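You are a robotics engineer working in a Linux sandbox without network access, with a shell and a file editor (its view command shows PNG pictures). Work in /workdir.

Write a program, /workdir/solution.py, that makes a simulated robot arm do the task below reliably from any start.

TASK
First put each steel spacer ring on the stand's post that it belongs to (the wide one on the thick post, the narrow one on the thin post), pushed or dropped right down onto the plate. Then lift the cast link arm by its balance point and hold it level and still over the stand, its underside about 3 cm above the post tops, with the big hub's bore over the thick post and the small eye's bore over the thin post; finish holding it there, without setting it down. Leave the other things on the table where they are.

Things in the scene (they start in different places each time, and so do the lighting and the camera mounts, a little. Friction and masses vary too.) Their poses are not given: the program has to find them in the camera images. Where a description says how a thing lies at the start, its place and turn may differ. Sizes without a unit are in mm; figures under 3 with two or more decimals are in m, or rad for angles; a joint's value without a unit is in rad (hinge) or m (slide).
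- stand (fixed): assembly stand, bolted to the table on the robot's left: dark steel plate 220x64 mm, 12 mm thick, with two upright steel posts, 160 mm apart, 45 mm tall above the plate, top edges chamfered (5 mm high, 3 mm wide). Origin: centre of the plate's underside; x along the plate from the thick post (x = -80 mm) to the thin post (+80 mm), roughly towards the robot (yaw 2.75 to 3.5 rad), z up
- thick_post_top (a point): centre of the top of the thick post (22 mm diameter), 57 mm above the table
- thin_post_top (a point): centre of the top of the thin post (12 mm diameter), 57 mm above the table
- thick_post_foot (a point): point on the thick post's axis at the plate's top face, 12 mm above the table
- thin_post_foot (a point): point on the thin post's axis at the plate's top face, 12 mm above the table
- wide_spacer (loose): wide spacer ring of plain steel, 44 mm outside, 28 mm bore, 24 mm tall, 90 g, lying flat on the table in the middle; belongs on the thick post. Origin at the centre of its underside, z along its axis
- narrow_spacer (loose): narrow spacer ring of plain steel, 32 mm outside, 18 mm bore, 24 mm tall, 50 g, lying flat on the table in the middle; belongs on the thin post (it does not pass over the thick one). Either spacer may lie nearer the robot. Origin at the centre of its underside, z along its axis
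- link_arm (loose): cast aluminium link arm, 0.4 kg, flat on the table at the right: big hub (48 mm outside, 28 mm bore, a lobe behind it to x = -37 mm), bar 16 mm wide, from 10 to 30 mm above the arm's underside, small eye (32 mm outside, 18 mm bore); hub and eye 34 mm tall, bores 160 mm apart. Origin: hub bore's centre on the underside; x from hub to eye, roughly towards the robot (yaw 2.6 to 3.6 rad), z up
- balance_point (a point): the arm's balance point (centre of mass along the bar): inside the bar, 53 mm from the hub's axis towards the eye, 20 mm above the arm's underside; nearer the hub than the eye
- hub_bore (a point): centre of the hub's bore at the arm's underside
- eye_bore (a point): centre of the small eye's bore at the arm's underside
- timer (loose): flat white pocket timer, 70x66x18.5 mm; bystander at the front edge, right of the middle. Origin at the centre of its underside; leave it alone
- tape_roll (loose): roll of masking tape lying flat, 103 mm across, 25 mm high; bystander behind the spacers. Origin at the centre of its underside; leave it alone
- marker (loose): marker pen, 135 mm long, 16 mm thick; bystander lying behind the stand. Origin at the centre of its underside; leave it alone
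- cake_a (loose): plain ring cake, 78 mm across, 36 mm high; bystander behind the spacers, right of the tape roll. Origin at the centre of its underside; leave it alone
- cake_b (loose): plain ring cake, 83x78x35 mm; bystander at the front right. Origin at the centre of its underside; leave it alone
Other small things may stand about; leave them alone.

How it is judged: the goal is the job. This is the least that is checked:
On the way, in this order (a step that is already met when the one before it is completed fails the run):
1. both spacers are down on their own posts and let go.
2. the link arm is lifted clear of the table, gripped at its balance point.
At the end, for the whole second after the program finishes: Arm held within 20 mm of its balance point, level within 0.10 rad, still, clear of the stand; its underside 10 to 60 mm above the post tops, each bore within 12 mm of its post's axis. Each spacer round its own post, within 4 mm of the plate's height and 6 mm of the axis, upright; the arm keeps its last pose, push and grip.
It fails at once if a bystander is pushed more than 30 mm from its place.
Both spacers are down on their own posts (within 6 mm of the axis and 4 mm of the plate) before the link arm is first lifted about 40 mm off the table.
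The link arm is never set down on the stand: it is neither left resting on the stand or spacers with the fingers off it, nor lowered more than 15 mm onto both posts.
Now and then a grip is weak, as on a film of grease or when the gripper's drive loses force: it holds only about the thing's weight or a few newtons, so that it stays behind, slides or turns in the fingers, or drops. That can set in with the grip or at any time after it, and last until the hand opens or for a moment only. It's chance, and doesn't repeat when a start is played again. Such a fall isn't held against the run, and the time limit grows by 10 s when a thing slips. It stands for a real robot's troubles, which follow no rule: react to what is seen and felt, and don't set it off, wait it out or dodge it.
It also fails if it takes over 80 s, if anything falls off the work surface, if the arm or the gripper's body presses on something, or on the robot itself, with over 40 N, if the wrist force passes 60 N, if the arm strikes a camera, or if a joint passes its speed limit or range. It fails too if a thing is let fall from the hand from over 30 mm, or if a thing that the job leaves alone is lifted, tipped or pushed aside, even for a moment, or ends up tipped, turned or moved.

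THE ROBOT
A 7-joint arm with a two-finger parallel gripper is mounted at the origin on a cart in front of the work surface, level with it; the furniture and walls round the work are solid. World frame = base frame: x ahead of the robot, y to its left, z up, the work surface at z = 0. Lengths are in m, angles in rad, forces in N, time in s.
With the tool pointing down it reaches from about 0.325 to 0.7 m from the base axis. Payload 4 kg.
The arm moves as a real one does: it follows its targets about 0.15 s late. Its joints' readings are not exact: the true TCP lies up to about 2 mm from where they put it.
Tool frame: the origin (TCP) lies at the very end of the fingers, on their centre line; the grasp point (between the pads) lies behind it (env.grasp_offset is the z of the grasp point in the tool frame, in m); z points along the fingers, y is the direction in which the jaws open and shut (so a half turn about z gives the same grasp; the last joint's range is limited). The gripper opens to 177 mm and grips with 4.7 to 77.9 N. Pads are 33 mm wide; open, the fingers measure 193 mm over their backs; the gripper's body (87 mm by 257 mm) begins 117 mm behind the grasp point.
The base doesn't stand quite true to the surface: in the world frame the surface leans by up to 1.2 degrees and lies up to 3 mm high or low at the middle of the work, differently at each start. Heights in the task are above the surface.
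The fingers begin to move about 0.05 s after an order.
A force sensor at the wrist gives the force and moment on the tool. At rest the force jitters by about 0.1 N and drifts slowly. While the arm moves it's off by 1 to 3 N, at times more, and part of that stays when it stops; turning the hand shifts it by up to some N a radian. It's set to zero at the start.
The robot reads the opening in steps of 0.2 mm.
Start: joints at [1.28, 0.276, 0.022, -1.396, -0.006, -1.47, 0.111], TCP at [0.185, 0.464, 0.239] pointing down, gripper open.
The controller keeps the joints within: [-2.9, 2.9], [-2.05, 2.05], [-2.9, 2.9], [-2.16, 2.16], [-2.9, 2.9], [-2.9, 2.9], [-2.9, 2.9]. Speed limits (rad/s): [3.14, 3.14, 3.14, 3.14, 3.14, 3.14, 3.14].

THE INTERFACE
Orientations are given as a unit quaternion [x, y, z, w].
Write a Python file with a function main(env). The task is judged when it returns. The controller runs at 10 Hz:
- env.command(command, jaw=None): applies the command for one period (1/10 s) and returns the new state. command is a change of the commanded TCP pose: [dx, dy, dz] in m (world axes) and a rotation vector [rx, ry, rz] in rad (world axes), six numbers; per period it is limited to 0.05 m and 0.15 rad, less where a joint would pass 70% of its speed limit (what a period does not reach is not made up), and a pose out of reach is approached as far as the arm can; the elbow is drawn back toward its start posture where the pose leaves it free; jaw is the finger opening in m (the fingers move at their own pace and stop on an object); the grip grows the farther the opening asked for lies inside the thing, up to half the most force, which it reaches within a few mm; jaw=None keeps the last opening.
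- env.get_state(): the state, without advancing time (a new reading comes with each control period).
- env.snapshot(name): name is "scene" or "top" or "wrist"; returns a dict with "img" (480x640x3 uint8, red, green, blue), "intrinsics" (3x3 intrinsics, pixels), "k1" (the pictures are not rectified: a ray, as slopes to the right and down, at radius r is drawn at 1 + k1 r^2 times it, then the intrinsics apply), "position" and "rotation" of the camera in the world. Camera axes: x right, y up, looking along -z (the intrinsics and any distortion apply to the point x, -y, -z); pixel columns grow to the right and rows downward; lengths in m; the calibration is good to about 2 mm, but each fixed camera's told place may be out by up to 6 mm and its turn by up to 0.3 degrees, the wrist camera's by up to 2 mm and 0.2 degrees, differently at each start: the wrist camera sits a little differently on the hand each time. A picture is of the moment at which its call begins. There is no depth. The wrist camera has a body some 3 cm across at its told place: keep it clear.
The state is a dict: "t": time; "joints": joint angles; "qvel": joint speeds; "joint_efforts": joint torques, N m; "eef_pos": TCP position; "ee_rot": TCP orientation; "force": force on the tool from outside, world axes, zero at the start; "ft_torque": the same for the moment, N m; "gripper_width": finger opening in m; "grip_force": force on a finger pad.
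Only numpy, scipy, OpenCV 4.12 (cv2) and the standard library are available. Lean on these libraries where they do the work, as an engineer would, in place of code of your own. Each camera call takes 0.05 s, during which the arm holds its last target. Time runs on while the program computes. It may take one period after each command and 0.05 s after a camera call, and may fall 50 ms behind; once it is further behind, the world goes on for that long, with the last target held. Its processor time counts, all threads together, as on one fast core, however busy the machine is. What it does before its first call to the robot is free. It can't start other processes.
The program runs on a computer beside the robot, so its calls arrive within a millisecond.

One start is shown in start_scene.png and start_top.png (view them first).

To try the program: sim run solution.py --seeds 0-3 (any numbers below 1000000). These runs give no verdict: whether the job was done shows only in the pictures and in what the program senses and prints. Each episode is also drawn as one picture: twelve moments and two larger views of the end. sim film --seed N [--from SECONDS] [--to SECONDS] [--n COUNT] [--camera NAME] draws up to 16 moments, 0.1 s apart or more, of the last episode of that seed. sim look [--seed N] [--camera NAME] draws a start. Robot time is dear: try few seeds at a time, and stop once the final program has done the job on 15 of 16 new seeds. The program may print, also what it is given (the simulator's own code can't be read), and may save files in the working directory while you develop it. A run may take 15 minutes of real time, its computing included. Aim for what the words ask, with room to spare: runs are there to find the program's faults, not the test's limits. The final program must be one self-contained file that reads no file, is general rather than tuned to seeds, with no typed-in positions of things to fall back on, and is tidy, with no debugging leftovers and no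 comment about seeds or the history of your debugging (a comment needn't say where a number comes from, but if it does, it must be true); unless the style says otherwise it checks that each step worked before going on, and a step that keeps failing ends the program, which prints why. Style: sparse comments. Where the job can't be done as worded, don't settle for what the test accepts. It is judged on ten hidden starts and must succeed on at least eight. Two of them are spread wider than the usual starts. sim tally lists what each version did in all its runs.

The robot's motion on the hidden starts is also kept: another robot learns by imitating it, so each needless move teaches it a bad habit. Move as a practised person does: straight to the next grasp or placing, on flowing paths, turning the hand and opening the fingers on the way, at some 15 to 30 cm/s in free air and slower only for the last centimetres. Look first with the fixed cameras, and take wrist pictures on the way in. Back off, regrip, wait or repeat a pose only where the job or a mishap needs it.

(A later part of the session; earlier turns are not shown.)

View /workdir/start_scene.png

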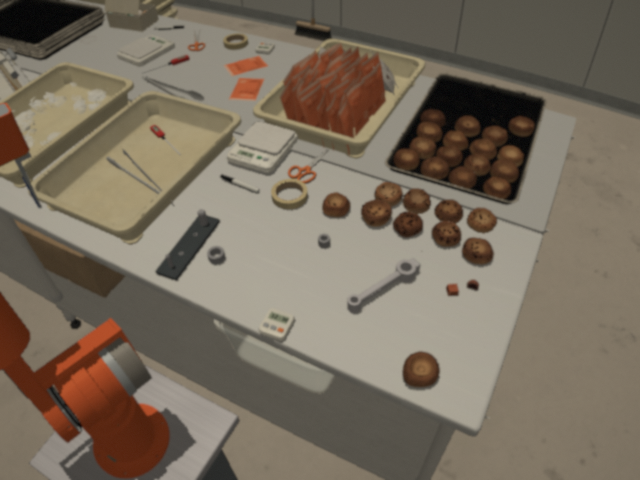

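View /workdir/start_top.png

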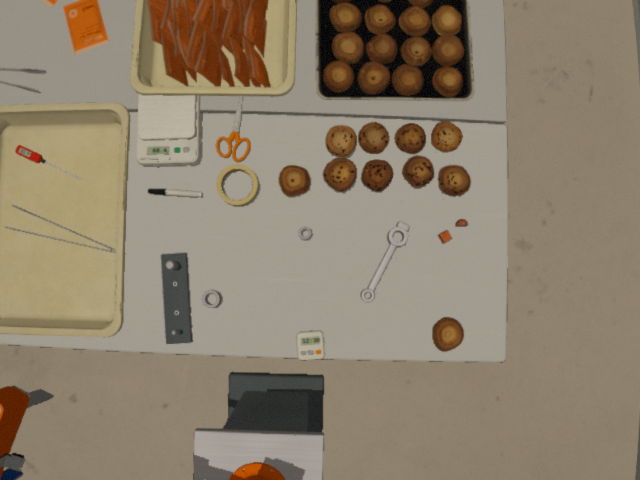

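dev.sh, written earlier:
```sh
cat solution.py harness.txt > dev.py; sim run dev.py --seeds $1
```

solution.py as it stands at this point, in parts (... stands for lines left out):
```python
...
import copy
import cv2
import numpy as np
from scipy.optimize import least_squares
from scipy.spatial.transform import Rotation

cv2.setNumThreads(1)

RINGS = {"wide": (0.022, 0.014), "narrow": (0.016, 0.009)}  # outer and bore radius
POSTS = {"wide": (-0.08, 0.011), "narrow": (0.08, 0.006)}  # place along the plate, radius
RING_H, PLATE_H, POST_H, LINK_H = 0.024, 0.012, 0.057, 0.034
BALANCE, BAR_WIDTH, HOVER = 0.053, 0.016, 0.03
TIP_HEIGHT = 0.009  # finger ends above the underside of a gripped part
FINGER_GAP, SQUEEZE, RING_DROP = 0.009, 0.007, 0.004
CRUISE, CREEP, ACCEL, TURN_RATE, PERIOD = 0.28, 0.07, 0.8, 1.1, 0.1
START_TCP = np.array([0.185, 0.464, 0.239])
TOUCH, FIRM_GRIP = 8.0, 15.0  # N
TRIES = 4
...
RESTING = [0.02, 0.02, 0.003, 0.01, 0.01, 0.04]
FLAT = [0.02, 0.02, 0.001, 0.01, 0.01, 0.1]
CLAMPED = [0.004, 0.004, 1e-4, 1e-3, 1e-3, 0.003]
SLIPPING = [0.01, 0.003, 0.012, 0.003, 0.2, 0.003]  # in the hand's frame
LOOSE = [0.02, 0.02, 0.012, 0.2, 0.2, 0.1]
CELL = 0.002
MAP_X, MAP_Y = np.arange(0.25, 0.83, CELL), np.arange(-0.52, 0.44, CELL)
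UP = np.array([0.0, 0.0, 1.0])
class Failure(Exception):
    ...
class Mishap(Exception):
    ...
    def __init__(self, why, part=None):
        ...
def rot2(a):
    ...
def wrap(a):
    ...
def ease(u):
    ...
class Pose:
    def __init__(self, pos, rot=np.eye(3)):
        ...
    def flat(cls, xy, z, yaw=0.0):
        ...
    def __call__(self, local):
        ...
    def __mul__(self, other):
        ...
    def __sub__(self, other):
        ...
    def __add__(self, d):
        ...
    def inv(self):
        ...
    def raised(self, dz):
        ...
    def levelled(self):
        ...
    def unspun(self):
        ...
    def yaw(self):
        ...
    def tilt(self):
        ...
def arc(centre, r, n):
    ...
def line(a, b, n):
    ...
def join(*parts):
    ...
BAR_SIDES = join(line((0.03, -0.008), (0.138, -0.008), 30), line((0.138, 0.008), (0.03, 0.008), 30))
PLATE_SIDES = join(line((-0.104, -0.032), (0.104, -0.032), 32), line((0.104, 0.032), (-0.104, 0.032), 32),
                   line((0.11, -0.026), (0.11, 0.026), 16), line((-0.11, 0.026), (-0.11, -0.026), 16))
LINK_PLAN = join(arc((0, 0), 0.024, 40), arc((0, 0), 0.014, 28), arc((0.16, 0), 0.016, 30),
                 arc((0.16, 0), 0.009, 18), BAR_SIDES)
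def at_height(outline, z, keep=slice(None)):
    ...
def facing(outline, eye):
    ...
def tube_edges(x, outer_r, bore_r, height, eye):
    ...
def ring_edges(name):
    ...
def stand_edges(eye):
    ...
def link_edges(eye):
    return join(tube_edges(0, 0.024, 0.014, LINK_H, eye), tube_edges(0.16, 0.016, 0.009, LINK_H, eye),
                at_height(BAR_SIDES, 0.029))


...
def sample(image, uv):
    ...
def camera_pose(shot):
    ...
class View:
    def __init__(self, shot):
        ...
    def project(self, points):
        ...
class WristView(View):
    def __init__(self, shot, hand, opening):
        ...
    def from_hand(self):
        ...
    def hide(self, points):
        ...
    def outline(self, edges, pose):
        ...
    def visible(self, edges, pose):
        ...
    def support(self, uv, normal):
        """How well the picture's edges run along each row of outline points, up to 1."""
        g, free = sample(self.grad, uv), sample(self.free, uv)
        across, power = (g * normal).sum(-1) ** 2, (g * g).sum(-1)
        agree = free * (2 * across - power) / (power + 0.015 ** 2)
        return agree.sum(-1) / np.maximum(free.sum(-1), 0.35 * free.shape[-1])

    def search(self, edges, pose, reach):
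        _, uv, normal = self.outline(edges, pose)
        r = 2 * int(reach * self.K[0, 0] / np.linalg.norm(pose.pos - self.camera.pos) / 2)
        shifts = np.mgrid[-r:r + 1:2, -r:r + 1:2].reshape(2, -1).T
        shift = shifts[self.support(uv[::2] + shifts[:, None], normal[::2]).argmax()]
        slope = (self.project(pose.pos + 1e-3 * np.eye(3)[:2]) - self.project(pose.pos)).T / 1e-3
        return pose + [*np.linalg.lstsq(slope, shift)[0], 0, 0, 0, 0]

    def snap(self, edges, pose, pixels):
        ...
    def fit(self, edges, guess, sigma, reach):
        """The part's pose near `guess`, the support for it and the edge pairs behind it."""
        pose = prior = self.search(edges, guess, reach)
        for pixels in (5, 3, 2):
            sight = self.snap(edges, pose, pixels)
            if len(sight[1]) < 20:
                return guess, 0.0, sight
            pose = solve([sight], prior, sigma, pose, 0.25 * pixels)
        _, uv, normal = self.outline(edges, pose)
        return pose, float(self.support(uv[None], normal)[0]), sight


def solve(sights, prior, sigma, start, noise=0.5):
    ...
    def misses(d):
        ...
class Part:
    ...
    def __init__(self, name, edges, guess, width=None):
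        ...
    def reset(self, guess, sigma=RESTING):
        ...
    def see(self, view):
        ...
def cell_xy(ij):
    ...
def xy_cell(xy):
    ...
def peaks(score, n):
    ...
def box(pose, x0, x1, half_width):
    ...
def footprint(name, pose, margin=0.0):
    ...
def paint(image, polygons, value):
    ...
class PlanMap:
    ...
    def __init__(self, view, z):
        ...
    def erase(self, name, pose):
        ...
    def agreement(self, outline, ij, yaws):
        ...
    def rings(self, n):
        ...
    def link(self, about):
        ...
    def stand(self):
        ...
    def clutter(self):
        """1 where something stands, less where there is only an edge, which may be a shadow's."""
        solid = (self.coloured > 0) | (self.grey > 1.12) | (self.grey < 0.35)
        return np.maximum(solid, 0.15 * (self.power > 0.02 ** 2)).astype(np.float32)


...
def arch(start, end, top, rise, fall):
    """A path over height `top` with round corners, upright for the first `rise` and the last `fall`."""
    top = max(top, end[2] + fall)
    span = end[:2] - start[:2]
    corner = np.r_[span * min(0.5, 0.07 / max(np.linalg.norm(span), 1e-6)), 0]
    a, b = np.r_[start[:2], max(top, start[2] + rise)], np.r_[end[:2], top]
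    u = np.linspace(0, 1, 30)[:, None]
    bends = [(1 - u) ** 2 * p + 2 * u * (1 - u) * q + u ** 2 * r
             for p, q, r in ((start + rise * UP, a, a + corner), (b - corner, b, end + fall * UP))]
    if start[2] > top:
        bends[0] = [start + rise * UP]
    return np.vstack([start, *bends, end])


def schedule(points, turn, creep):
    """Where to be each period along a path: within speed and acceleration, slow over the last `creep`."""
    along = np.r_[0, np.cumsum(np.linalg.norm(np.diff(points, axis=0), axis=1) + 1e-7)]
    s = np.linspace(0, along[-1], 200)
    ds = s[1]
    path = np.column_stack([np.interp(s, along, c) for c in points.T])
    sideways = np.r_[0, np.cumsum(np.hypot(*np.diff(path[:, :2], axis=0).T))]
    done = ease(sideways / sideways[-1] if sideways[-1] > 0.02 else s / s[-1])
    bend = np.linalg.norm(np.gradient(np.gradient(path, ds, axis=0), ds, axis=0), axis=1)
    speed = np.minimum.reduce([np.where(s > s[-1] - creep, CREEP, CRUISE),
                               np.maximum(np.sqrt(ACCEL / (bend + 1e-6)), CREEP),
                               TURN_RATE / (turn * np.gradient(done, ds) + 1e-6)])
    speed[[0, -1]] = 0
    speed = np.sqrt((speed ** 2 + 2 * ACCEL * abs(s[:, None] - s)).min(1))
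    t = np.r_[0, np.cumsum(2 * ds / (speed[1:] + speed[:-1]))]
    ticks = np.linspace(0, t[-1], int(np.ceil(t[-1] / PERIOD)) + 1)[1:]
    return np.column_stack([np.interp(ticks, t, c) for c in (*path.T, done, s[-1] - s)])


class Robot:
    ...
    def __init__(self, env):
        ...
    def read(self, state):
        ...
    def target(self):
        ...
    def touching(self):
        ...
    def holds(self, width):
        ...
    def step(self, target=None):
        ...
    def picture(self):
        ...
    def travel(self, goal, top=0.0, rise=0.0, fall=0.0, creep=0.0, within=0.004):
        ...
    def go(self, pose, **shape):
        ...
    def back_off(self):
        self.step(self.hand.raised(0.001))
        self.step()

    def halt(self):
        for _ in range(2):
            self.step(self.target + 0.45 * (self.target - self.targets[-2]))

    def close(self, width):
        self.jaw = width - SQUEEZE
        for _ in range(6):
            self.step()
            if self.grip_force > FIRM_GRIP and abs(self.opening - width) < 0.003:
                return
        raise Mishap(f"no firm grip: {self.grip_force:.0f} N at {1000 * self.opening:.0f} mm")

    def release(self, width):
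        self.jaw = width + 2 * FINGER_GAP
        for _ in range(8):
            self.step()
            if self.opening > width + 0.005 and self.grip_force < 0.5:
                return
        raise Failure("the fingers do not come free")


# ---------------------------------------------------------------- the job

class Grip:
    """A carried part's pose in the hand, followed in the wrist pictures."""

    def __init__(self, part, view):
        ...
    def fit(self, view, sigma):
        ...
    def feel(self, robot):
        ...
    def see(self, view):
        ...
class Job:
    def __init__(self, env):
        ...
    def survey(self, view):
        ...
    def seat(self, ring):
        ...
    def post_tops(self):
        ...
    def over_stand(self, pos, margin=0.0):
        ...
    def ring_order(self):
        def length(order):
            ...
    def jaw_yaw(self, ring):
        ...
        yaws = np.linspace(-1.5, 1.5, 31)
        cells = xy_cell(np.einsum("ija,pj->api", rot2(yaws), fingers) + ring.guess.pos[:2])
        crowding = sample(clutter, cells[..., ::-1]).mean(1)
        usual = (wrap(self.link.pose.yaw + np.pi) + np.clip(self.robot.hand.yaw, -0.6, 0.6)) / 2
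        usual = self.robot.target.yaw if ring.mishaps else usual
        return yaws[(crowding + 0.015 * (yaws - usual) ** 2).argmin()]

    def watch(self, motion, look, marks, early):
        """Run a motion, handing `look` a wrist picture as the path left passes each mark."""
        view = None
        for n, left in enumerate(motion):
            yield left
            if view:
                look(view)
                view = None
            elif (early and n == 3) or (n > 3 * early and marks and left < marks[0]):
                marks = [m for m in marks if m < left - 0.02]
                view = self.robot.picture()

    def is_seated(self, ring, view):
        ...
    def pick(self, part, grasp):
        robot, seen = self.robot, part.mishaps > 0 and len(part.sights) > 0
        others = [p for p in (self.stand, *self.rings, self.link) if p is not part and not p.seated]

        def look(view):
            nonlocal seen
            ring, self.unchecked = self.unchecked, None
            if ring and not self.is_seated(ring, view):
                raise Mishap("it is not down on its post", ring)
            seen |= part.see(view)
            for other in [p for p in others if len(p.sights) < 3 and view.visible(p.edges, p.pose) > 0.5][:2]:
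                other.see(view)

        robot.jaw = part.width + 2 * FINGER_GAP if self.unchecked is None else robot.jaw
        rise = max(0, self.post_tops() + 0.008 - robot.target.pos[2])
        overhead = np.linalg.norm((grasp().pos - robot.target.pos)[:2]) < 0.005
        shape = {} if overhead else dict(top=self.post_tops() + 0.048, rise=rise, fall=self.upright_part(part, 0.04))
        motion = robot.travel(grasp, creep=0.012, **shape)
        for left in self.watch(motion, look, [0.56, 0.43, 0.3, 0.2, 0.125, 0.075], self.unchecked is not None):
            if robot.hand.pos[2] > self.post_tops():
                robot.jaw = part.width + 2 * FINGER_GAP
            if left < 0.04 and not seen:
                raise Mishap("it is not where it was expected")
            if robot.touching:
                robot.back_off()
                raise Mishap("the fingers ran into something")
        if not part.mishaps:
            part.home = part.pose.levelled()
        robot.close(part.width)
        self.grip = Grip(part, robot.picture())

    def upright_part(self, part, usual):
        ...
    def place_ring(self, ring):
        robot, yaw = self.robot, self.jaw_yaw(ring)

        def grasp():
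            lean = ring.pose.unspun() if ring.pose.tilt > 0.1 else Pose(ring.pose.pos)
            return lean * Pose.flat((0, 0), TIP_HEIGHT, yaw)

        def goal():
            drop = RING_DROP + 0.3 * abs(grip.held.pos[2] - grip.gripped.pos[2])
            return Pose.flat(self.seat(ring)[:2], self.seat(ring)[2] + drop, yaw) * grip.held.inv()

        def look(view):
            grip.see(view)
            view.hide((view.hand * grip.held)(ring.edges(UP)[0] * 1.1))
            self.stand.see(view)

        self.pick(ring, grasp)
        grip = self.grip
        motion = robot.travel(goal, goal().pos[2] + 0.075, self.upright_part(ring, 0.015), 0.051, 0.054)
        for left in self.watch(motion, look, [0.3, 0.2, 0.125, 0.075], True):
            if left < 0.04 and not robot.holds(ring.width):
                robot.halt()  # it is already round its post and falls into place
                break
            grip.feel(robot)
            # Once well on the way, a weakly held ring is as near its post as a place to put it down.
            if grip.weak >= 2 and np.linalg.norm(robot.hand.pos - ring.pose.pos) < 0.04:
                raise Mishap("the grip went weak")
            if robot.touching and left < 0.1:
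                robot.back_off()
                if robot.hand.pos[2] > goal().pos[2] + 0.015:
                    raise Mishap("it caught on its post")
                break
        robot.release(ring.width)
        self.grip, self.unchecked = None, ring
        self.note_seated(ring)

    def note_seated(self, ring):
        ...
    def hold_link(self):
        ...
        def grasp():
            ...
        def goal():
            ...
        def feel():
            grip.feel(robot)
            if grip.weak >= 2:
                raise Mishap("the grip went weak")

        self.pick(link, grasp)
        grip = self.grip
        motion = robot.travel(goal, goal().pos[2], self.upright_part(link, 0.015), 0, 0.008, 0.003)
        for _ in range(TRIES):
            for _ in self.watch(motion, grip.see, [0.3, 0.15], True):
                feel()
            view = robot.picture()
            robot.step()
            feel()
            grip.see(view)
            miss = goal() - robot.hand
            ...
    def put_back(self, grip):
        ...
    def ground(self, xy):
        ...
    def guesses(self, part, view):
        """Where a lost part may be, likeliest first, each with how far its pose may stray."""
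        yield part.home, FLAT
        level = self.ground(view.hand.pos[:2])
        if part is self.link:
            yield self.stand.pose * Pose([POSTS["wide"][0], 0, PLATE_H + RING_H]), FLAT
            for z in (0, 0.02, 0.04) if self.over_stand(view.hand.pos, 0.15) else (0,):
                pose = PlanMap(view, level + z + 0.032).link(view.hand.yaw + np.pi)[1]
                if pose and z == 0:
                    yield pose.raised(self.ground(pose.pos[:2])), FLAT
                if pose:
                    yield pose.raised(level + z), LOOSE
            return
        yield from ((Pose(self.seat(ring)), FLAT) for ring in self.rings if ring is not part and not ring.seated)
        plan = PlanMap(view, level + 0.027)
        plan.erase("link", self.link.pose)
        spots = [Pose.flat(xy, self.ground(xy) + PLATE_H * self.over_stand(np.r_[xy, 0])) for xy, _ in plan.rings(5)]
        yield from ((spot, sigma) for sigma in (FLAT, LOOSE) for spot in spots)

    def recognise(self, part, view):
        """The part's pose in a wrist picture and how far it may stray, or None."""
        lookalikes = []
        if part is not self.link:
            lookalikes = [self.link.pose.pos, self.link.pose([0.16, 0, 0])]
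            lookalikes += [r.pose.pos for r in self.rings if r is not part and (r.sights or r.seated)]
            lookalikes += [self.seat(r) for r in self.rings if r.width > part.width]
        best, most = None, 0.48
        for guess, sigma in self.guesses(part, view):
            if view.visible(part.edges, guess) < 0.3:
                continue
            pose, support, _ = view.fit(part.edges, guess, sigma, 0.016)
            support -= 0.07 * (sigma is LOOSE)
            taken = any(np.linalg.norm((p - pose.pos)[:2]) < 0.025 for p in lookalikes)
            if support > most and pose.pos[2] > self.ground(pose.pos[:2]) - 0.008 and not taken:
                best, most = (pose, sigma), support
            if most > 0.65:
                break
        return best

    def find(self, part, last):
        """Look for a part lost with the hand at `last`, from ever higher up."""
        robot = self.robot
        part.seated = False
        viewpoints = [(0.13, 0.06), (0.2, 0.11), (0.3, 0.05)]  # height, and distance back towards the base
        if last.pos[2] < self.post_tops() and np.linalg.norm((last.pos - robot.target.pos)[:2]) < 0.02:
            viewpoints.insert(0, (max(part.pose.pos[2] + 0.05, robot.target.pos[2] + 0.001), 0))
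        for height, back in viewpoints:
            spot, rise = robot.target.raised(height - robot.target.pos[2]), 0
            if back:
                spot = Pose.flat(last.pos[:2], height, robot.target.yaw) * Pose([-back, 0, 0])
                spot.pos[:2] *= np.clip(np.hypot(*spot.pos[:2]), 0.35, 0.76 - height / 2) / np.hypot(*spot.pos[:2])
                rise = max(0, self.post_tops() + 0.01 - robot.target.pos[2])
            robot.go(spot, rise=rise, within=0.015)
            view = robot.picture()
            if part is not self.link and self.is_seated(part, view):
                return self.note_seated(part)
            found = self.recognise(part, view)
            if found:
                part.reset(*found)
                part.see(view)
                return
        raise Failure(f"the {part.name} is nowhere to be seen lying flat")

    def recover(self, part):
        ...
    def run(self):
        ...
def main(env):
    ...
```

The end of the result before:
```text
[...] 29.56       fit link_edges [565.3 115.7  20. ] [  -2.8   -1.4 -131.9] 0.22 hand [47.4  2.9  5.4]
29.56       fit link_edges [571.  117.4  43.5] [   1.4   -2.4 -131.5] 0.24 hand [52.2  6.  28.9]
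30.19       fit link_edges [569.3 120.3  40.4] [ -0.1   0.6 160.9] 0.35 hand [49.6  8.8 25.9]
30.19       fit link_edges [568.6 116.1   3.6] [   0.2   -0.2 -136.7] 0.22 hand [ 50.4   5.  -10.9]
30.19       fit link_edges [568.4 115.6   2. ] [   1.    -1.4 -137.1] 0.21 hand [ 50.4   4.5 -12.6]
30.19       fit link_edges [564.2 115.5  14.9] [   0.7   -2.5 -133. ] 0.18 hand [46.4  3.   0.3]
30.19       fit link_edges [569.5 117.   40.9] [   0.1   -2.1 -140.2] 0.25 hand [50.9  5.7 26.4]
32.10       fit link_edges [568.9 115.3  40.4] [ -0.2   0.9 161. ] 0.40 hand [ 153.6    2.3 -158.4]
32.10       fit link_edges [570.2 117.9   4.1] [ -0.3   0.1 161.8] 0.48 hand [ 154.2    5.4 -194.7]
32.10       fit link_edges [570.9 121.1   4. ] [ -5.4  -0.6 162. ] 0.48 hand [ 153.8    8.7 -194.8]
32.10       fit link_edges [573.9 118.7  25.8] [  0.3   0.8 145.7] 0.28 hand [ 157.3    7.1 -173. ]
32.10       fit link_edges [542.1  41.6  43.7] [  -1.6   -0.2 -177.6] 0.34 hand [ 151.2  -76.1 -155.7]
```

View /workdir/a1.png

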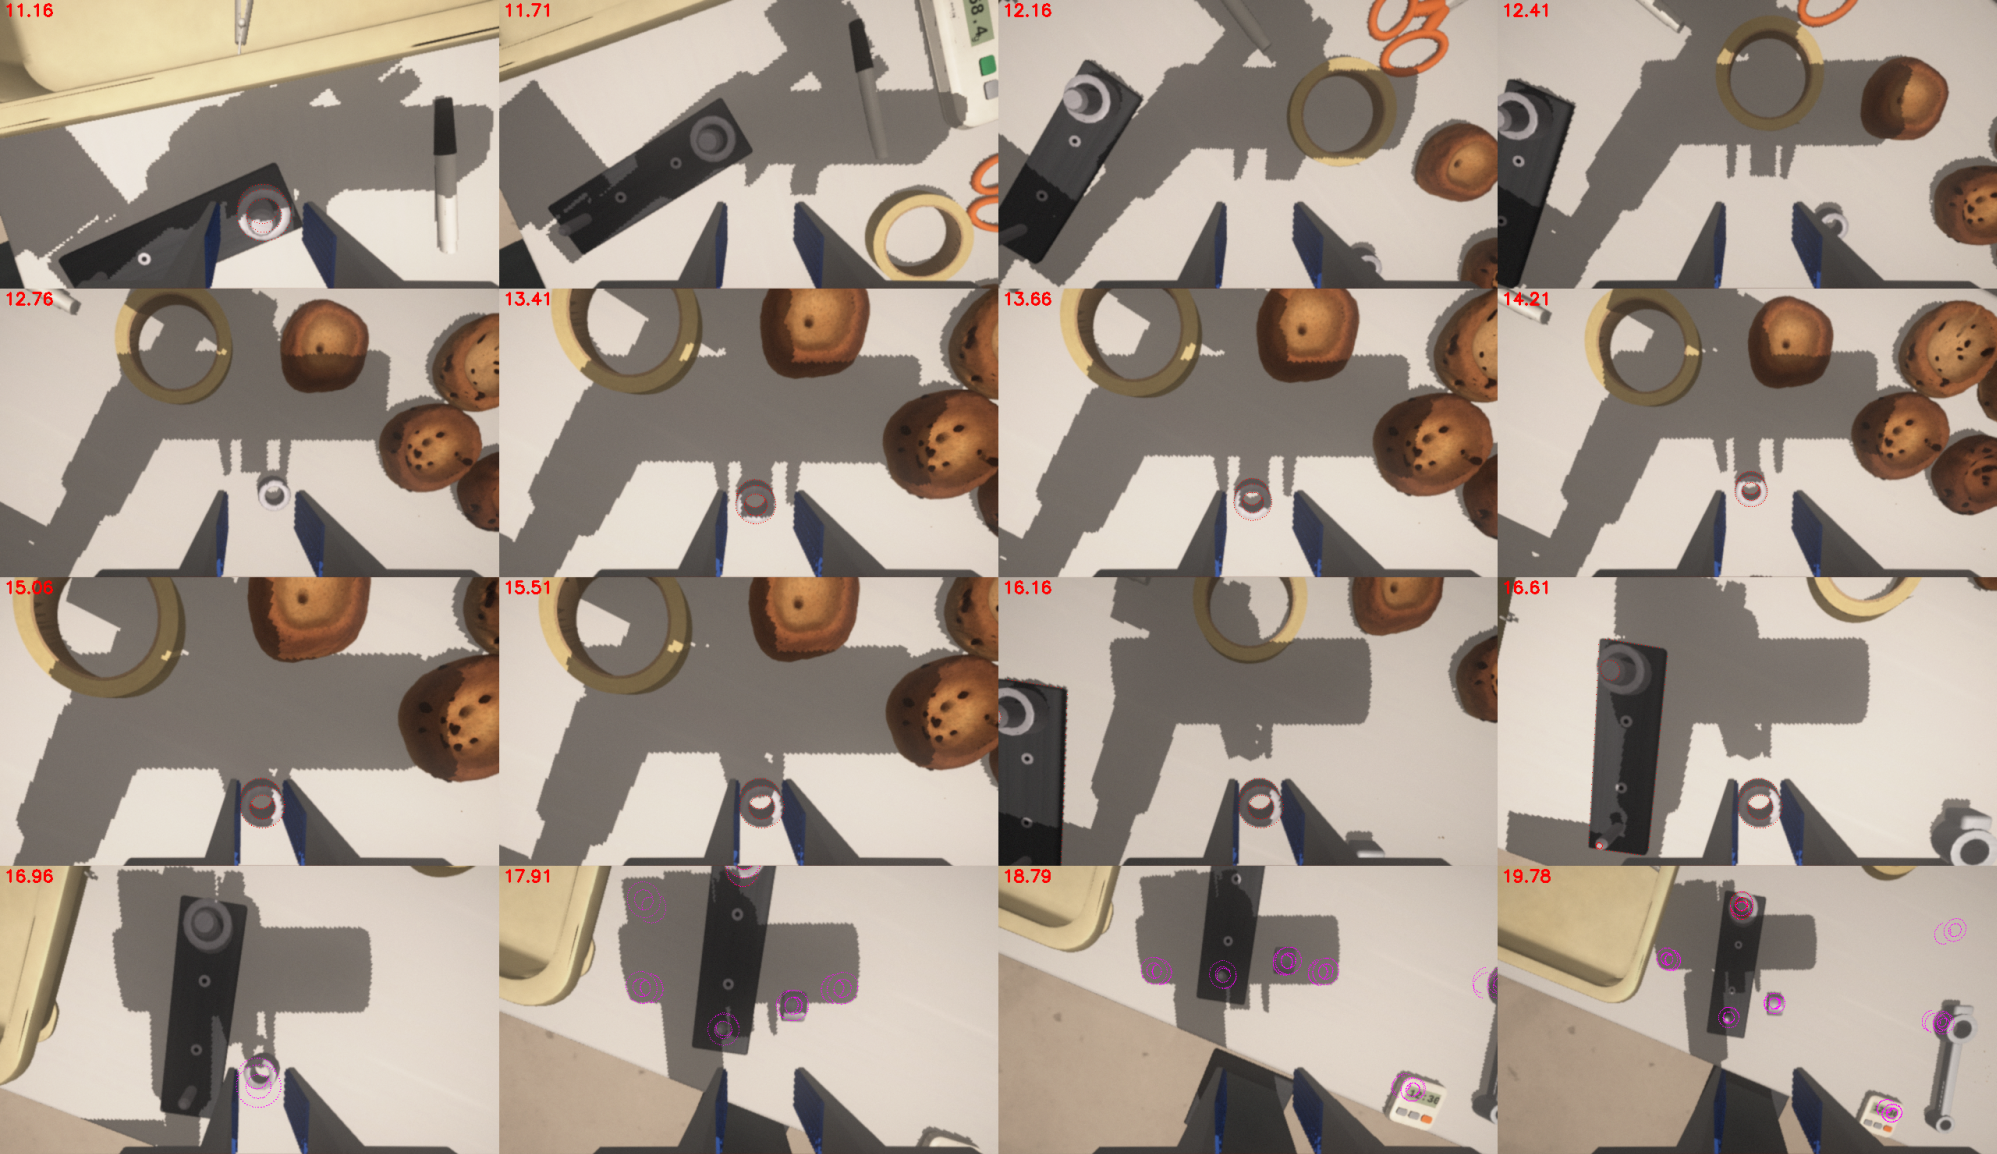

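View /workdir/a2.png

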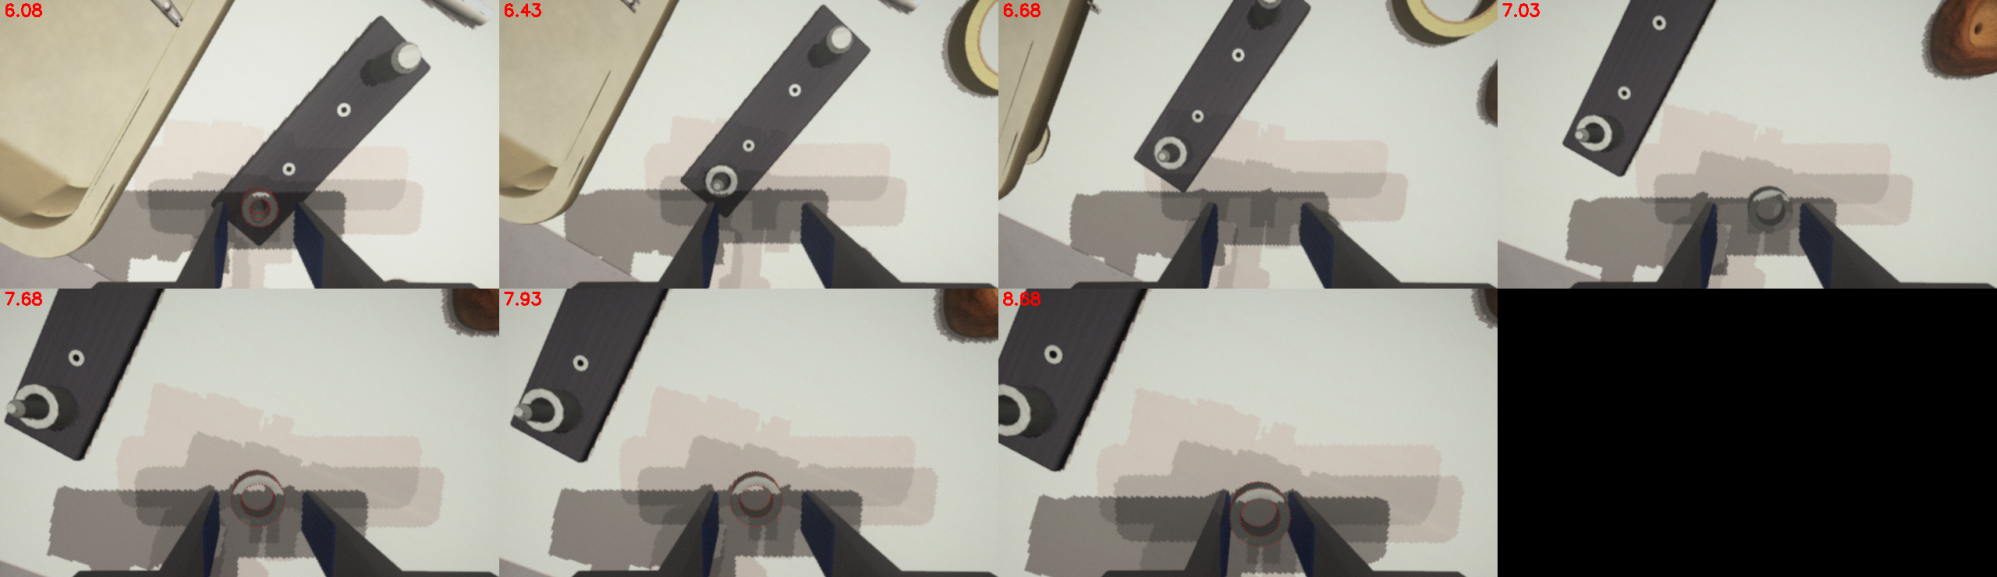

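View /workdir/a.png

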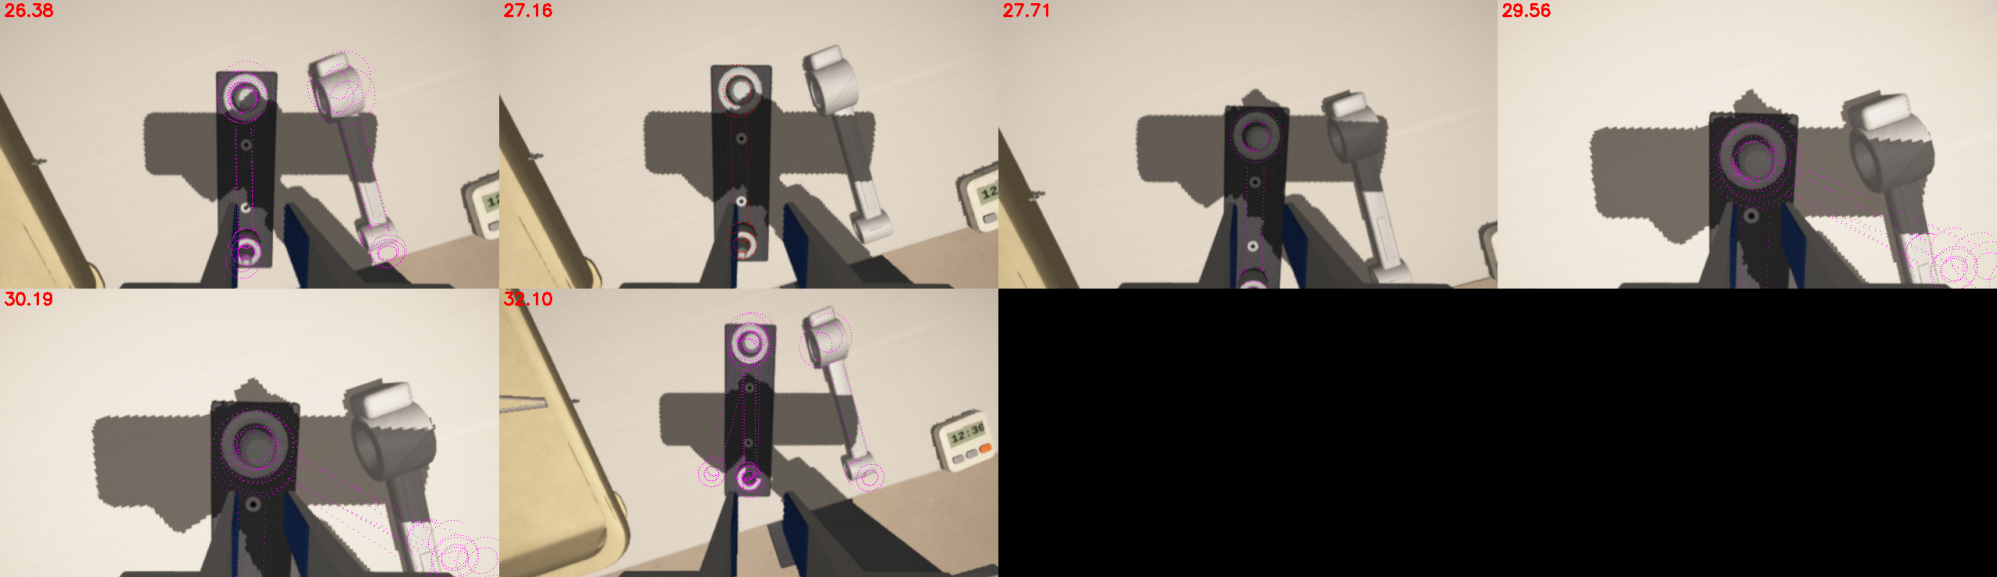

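```bash
cd /workdir; python3 - <<'E'
s=open('solution.py').read()
def rep(a,b):
    global s
    assert s.count(a)==1,a
    s=s.replace(a,b)
def between(a,b,new):
    global s
    i=s.index(a);j=s.index(b,i);s=s[:i]+new+s[j:]
between("    top = max(top, end[2] + fall)","def schedule",'''    a, b = np.r_[start[:2], max(top, start[2] + rise)], np.r_[end[:2], max(top, end[2] + fall)]
    corner = (b - a) * min(0.5, 0.07 / max(np.linalg.norm(b - a), 1e-6))
    u = np.linspace(0, 1, 30)[:, None]
    bends = [(1 - u) ** 2 * p + 2 * u * (1 - u) * q + u ** 2 * r
             for p, q, r in ((start + rise * UP, a, a + corner), (b - corner, b, end + fall * UP))]
    return np.vstack([start, *bends, end])


''')
between("    def watch(self","    def pick(",'''    def watch(self, motion, look, marks, early, eager=lambda left: False):
        """Run a motion and hand `look` wrist pictures: on setting off if `early`, and as the path left passes each mark.

        A picture is worked on in the period after it is taken, so that the arm is not kept waiting."""
        view = None
        for n, left in enumerate(motion):
            looked = view is not None
            if looked:
                look(view)
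                view = None
            yield left
            if (early and n == 3) or (n > 3 * early and not looked and (eager(left) or marks and left < marks[0])):
                marks = [m for m in marks if m < left - 0.02]
                view = self.robot.picture()

    def is_seated(self, ring, view):
        seat = Pose(self.seat(ring))
        top = join(*(at_height(arc((0, 0), r, 48), RING_H) for r in RINGS[ring.name]))
        pose, support, _ = view.fit(lambda eye: top, seat, CLAMPED, 0.005)
        return support > 0.4 and np.linalg.norm(pose.pos - seat.pos) < 0.0055

''')
rep('''        for left in self.watch(motion, look, [0.56, 0.43, 0.3, 0.2, 0.125, 0.075], self.unchecked is not None):
''','''        marks = [0.55, 0.42] * (not self.stand.sights) + [0.3, 0.2, 0.125, 0.075] if not overhead else []
        for left in self.watch(motion, look, marks, self.unchecked is not None, lambda left: not seen and left < 0.1):
''')
rep("            if left < 0.04 and not seen:","            if left < 0.035 and not seen:")
rep("[0.3, 0.2, 0.125, 0.075], True):","[0.2, 0.085], True):")
rep("0.15 * (self.power > 0.02 ** 2)","0.08 * (self.power > 0.02 ** 2)")
between("    def close(self","    def release",'''    def close(self, width):
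        """Grip a part, opening and closing once more if the grip is weak."""
        for _ in range(2):
            self.jaw, on_part = width - SQUEEZE, 0
            for _ in range(6):
                self.step()
                on_part += abs(self.opening - width) < 0.003
                if on_part and self.grip_force > FIRM_GRIP:
                    return
                if on_part == 3:
                    break
            if on_part < 3:
                break
            self.release(width)
        raise Mishap("the fingers got no firm grip")

''')
rep('''            view = robot.picture()
            robot.step()
            feel()
            grip.see(view)
''','''            for n in range(6):
                before, view = robot.hand, robot.picture() if n == 1 else None
                robot.step()
                feel()
                if view:
                    grip.see(view)
                if n >= 1 and np.linalg.norm(robot.hand.pos - before.pos) < 0.0005:
                    break
''')
rep('''                pose = PlanMap(view, level + z + 0.032).link(view.hand.yaw + np.pi)[1]
''','''                plan = PlanMap(view, level + z + 0.032)
                for ring in self.rings:
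                    plan.erase(ring.name, ring.pose)
                pose = plan.link(view.hand.yaw + np.pi)[1]
''')
rep('''            support -= 0.07 * (sigma is LOOSE)
''','''            support -= 0.07 * (sigma is LOOSE)
            if part is self.link and view.check(lambda eye: at_height(BAR_SIDES, BAR_TOP), pose) < 0.35:
                continue  # without its bar, the two seated spacers would pass for the link arm
''')
rep('''        _, uv, normal = self.outline(edges, pose)
        return pose, float(self.support(uv[None], normal)[0]), sight
''','''        return pose, self.check(edges, pose), sight
''')
rep('''    def search(self''','''    def check(self, edges, pose):
        _, uv, normal = self.outline(edges, pose)
        return float(self.support(uv[None], normal)[0])

    def search(self''')
rep("at_height(BAR_SIDES, 0.029)","at_height(BAR_SIDES, BAR_TOP)")
rep("BALANCE, BAR_WIDTH, HOVER = 0.053, 0.016, 0.03","BALANCE, BAR_WIDTH, BAR_TOP, HOVER = 0.053, 0.016, 0.029, 0.03")
open('solution.py','w').write(s)
E
cat > stats.py <<'E'
import pickle,sys,numpy as np
np.set_printoptions(precision=1,suppress=True,linewidth=200)
for r in sys.argv[1:]:
    L=pickle.load(open(f'd/r{r}.pk','rb'))
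    F=[e for e in L if e[0]=='fit']
    seat=[round(e[4],2) for e in F if len(e[6])==96 and e[1]=='<lambda>']
    inh=[e[4] for e in F if np.linalg.norm(e[2])<.1]
    C=[e[3] for e in L if e[0]=='cmd']
    ins=[np.hypot(*np.subtract(b['force'],a['force'])[:2]) for a,b in zip(C,C[1:]) if b['grip_force']>30 and b['gripper_width']>.02 and b['eef_pos'][2]<a['eef_pos'][2]-.002 and b['eef_pos'][2]<.075]
    S=np.array([e[3] for e in L if e[0]=='see' and e[1]=='stand' and e[2]])*1e3
    print(r,'seat',seat,'inhand min %.2f'%min(inh),'insert dF %.1f'%max(ins),'stand n',len(S),np.ptp(S[1:],axis=0),'pics',sum(e[0]=='shot' for e in L),'failed sees',[e[1] for e,p in zip(L[1:],L) if e[0]=='see' and not e[2] and p[0]=='fit' and p[4]<.5],'end v %.1f'%(1e3*np.linalg.norm(C[-1]['eef_pos']-C[-2]['eef_pos'])),'z %.0f'%(1e3*C[-1]['eef_pos'][2]-S[-1,2]))
E
rm drop; sh dev.sh 20-27 | grep -v drawn; python3 stats.py $(seq 22 29)
```

```text
seed 20: ran (18.83 s, 0.08 s of it while the program computed)
  peaks (forces smoothed over 0.04 s; joint_speed as a share of its limit): {'wrist_N': 9.46, 'joint_speed': 0.38}
  printed:
    Both spacers are on their posts and the link arm is held over the stand.
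    /workdir/d/r24.pk t 17.5 grip 39 w 0.0158 [ 1.8 -0.6 -4.1]
seed 21: ran (18.67 s, 0.12 s of it while the program computed)
  peaks (forces smoothed over 0.04 s; joint_speed as a share of its limit): {'wrist_N': 10.64, 'joint_speed': 0.26}
  printed:
    Both spacers are on their posts and the link arm is held over the stand.
    /workdir/d/r22.pk t 17.4 grip 39 w 0.0158 [ 0.1 -0.8 -3.7]
seed 22: ran (19.68 s, 0.18 s of it while the program computed)
  peaks (forces smoothed over 0.04 s; joint_speed as a share of its limit): {'wrist_N': 8.93, 'joint_speed': 0.26}
  printed:
    Both spacers are on their posts and the link arm is held over the stand.
    /workdir/d/r25.pk t 18.4 grip 39 w 0.0158 [ 0.   0.7 -3.7]
seed 23: ran (20.59 s, 0.19 s of it while the program computed)
  peaks (forces smoothed over 0.04 s; joint_speed as a share of its limit): {'wrist_N': 8.66, 'joint_speed': 0.2}
  printed:
    Both spacers are on their posts and the link arm is held over the stand.
    /workdir/d/r23.pk t 19.3 grip 39 w 0.0158 [-1.2 -2.4 -3. ]
seed 24: ran (21.02 s, 0.12 s of it while the program computed)
  peaks (forces smoothed over 0.04 s; joint_speed as a share of its limit): {'wrist_N': 10.26, 'joint_speed': 0.2}
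  printed:
    Both spacers are on their posts and the link arm is held over the stand.
    /workdir/d/r26.pk t 19.7 grip 39 w 0.0158 [ 0.7  0.8 -4.2]
seed 25: ran (21.35 s, 0.1 s of it while the program computed)
  peaks (forces smoothed over 0.04 s; joint_speed as a share of its limit): {'wrist_N': 9.84, 'joint_speed': 0.25}
  printed:
    Both spacers are on their posts and the link arm is held over the stand.
    /workdir/d/r28.pk t 20.1 grip 39 w 0.0158 [-0.4  0.5 -4.6]
seed 26: ran (19.65 s, 0.15 s of it while the program computed)
  peaks (forces smoothed over 0.04 s; joint_speed as a share of its limit): {'wrist_N': 8.11, 'joint_speed': 0.28}
  printed:
    Both spacers are on their posts and the link arm is held over the stand.
    /workdir/d/r29.pk t 18.4 grip 39 w 0.0158 [ 0.  -0.  -3.8]
seed 27: ran (18.13 s, 0.13 s of it while the program computed)
  peaks (forces smoothed over 0.04 s; joint_speed as a share of its limit): {'wrist_N': 8.09, 'joint_speed': 0.35}
  printed:
    Both spacers are on their posts and the link arm is held over the stand.
    /workdir/d/r27.pk t 16.8 grip 39 w 0.0158 [-1.4 -0.4 -4.1]
8 run
22 seat [0.8, 0.84] inhand min 0.79 insert dF 1.4 stand n 6 [1.5 1.7 1.5] pics 31 failed sees [] end v 0.2 z 96
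23 seat [0.85, 0.84] inhand min 0.68 insert dF 1.7 stand n 7 [0.6 0.2 0.4] pics 30 failed sees [] end v 0.9 z 95
24 seat [0.77, 0.76] inhand min 0.64 insert dF 1.6 stand n 8 [0.6 0.6 1.4] pics 31 failed sees [] end v 0.2 z 96
25 seat [0.81, 0.84] inhand min 0.69 insert dF 1.2 stand n 7 [0.5 1.  0.9] pics 30 failed sees [] end v 0.2 z 96
26 seat [0.83, 0.79] inhand min 0.70 insert dF 0.8 stand n 6 [2.7 2.  0.9] pics 30 failed sees [] end v 0.2 z 96
27 seat [0.82, 0.8] inhand min 0.71 insert dF 1.3 stand n 5 [0.5 0.5 0.6] pics 30 failed sees [] end v 0.3 z 96
28 seat [0.85, 0.84] inhand min 0.74 insert dF 1.0 stand n 5 [1.7 0.4 1. ] pics 31 failed sees [] end v 0.3 z 96
29 seat [0.82, 0.77] inhand min 0.61 insert dF 1.5 stand n 6 [2.9 4.4 8.1] pics 30 failed sees ['stand'] end v 0.2 z 96
```

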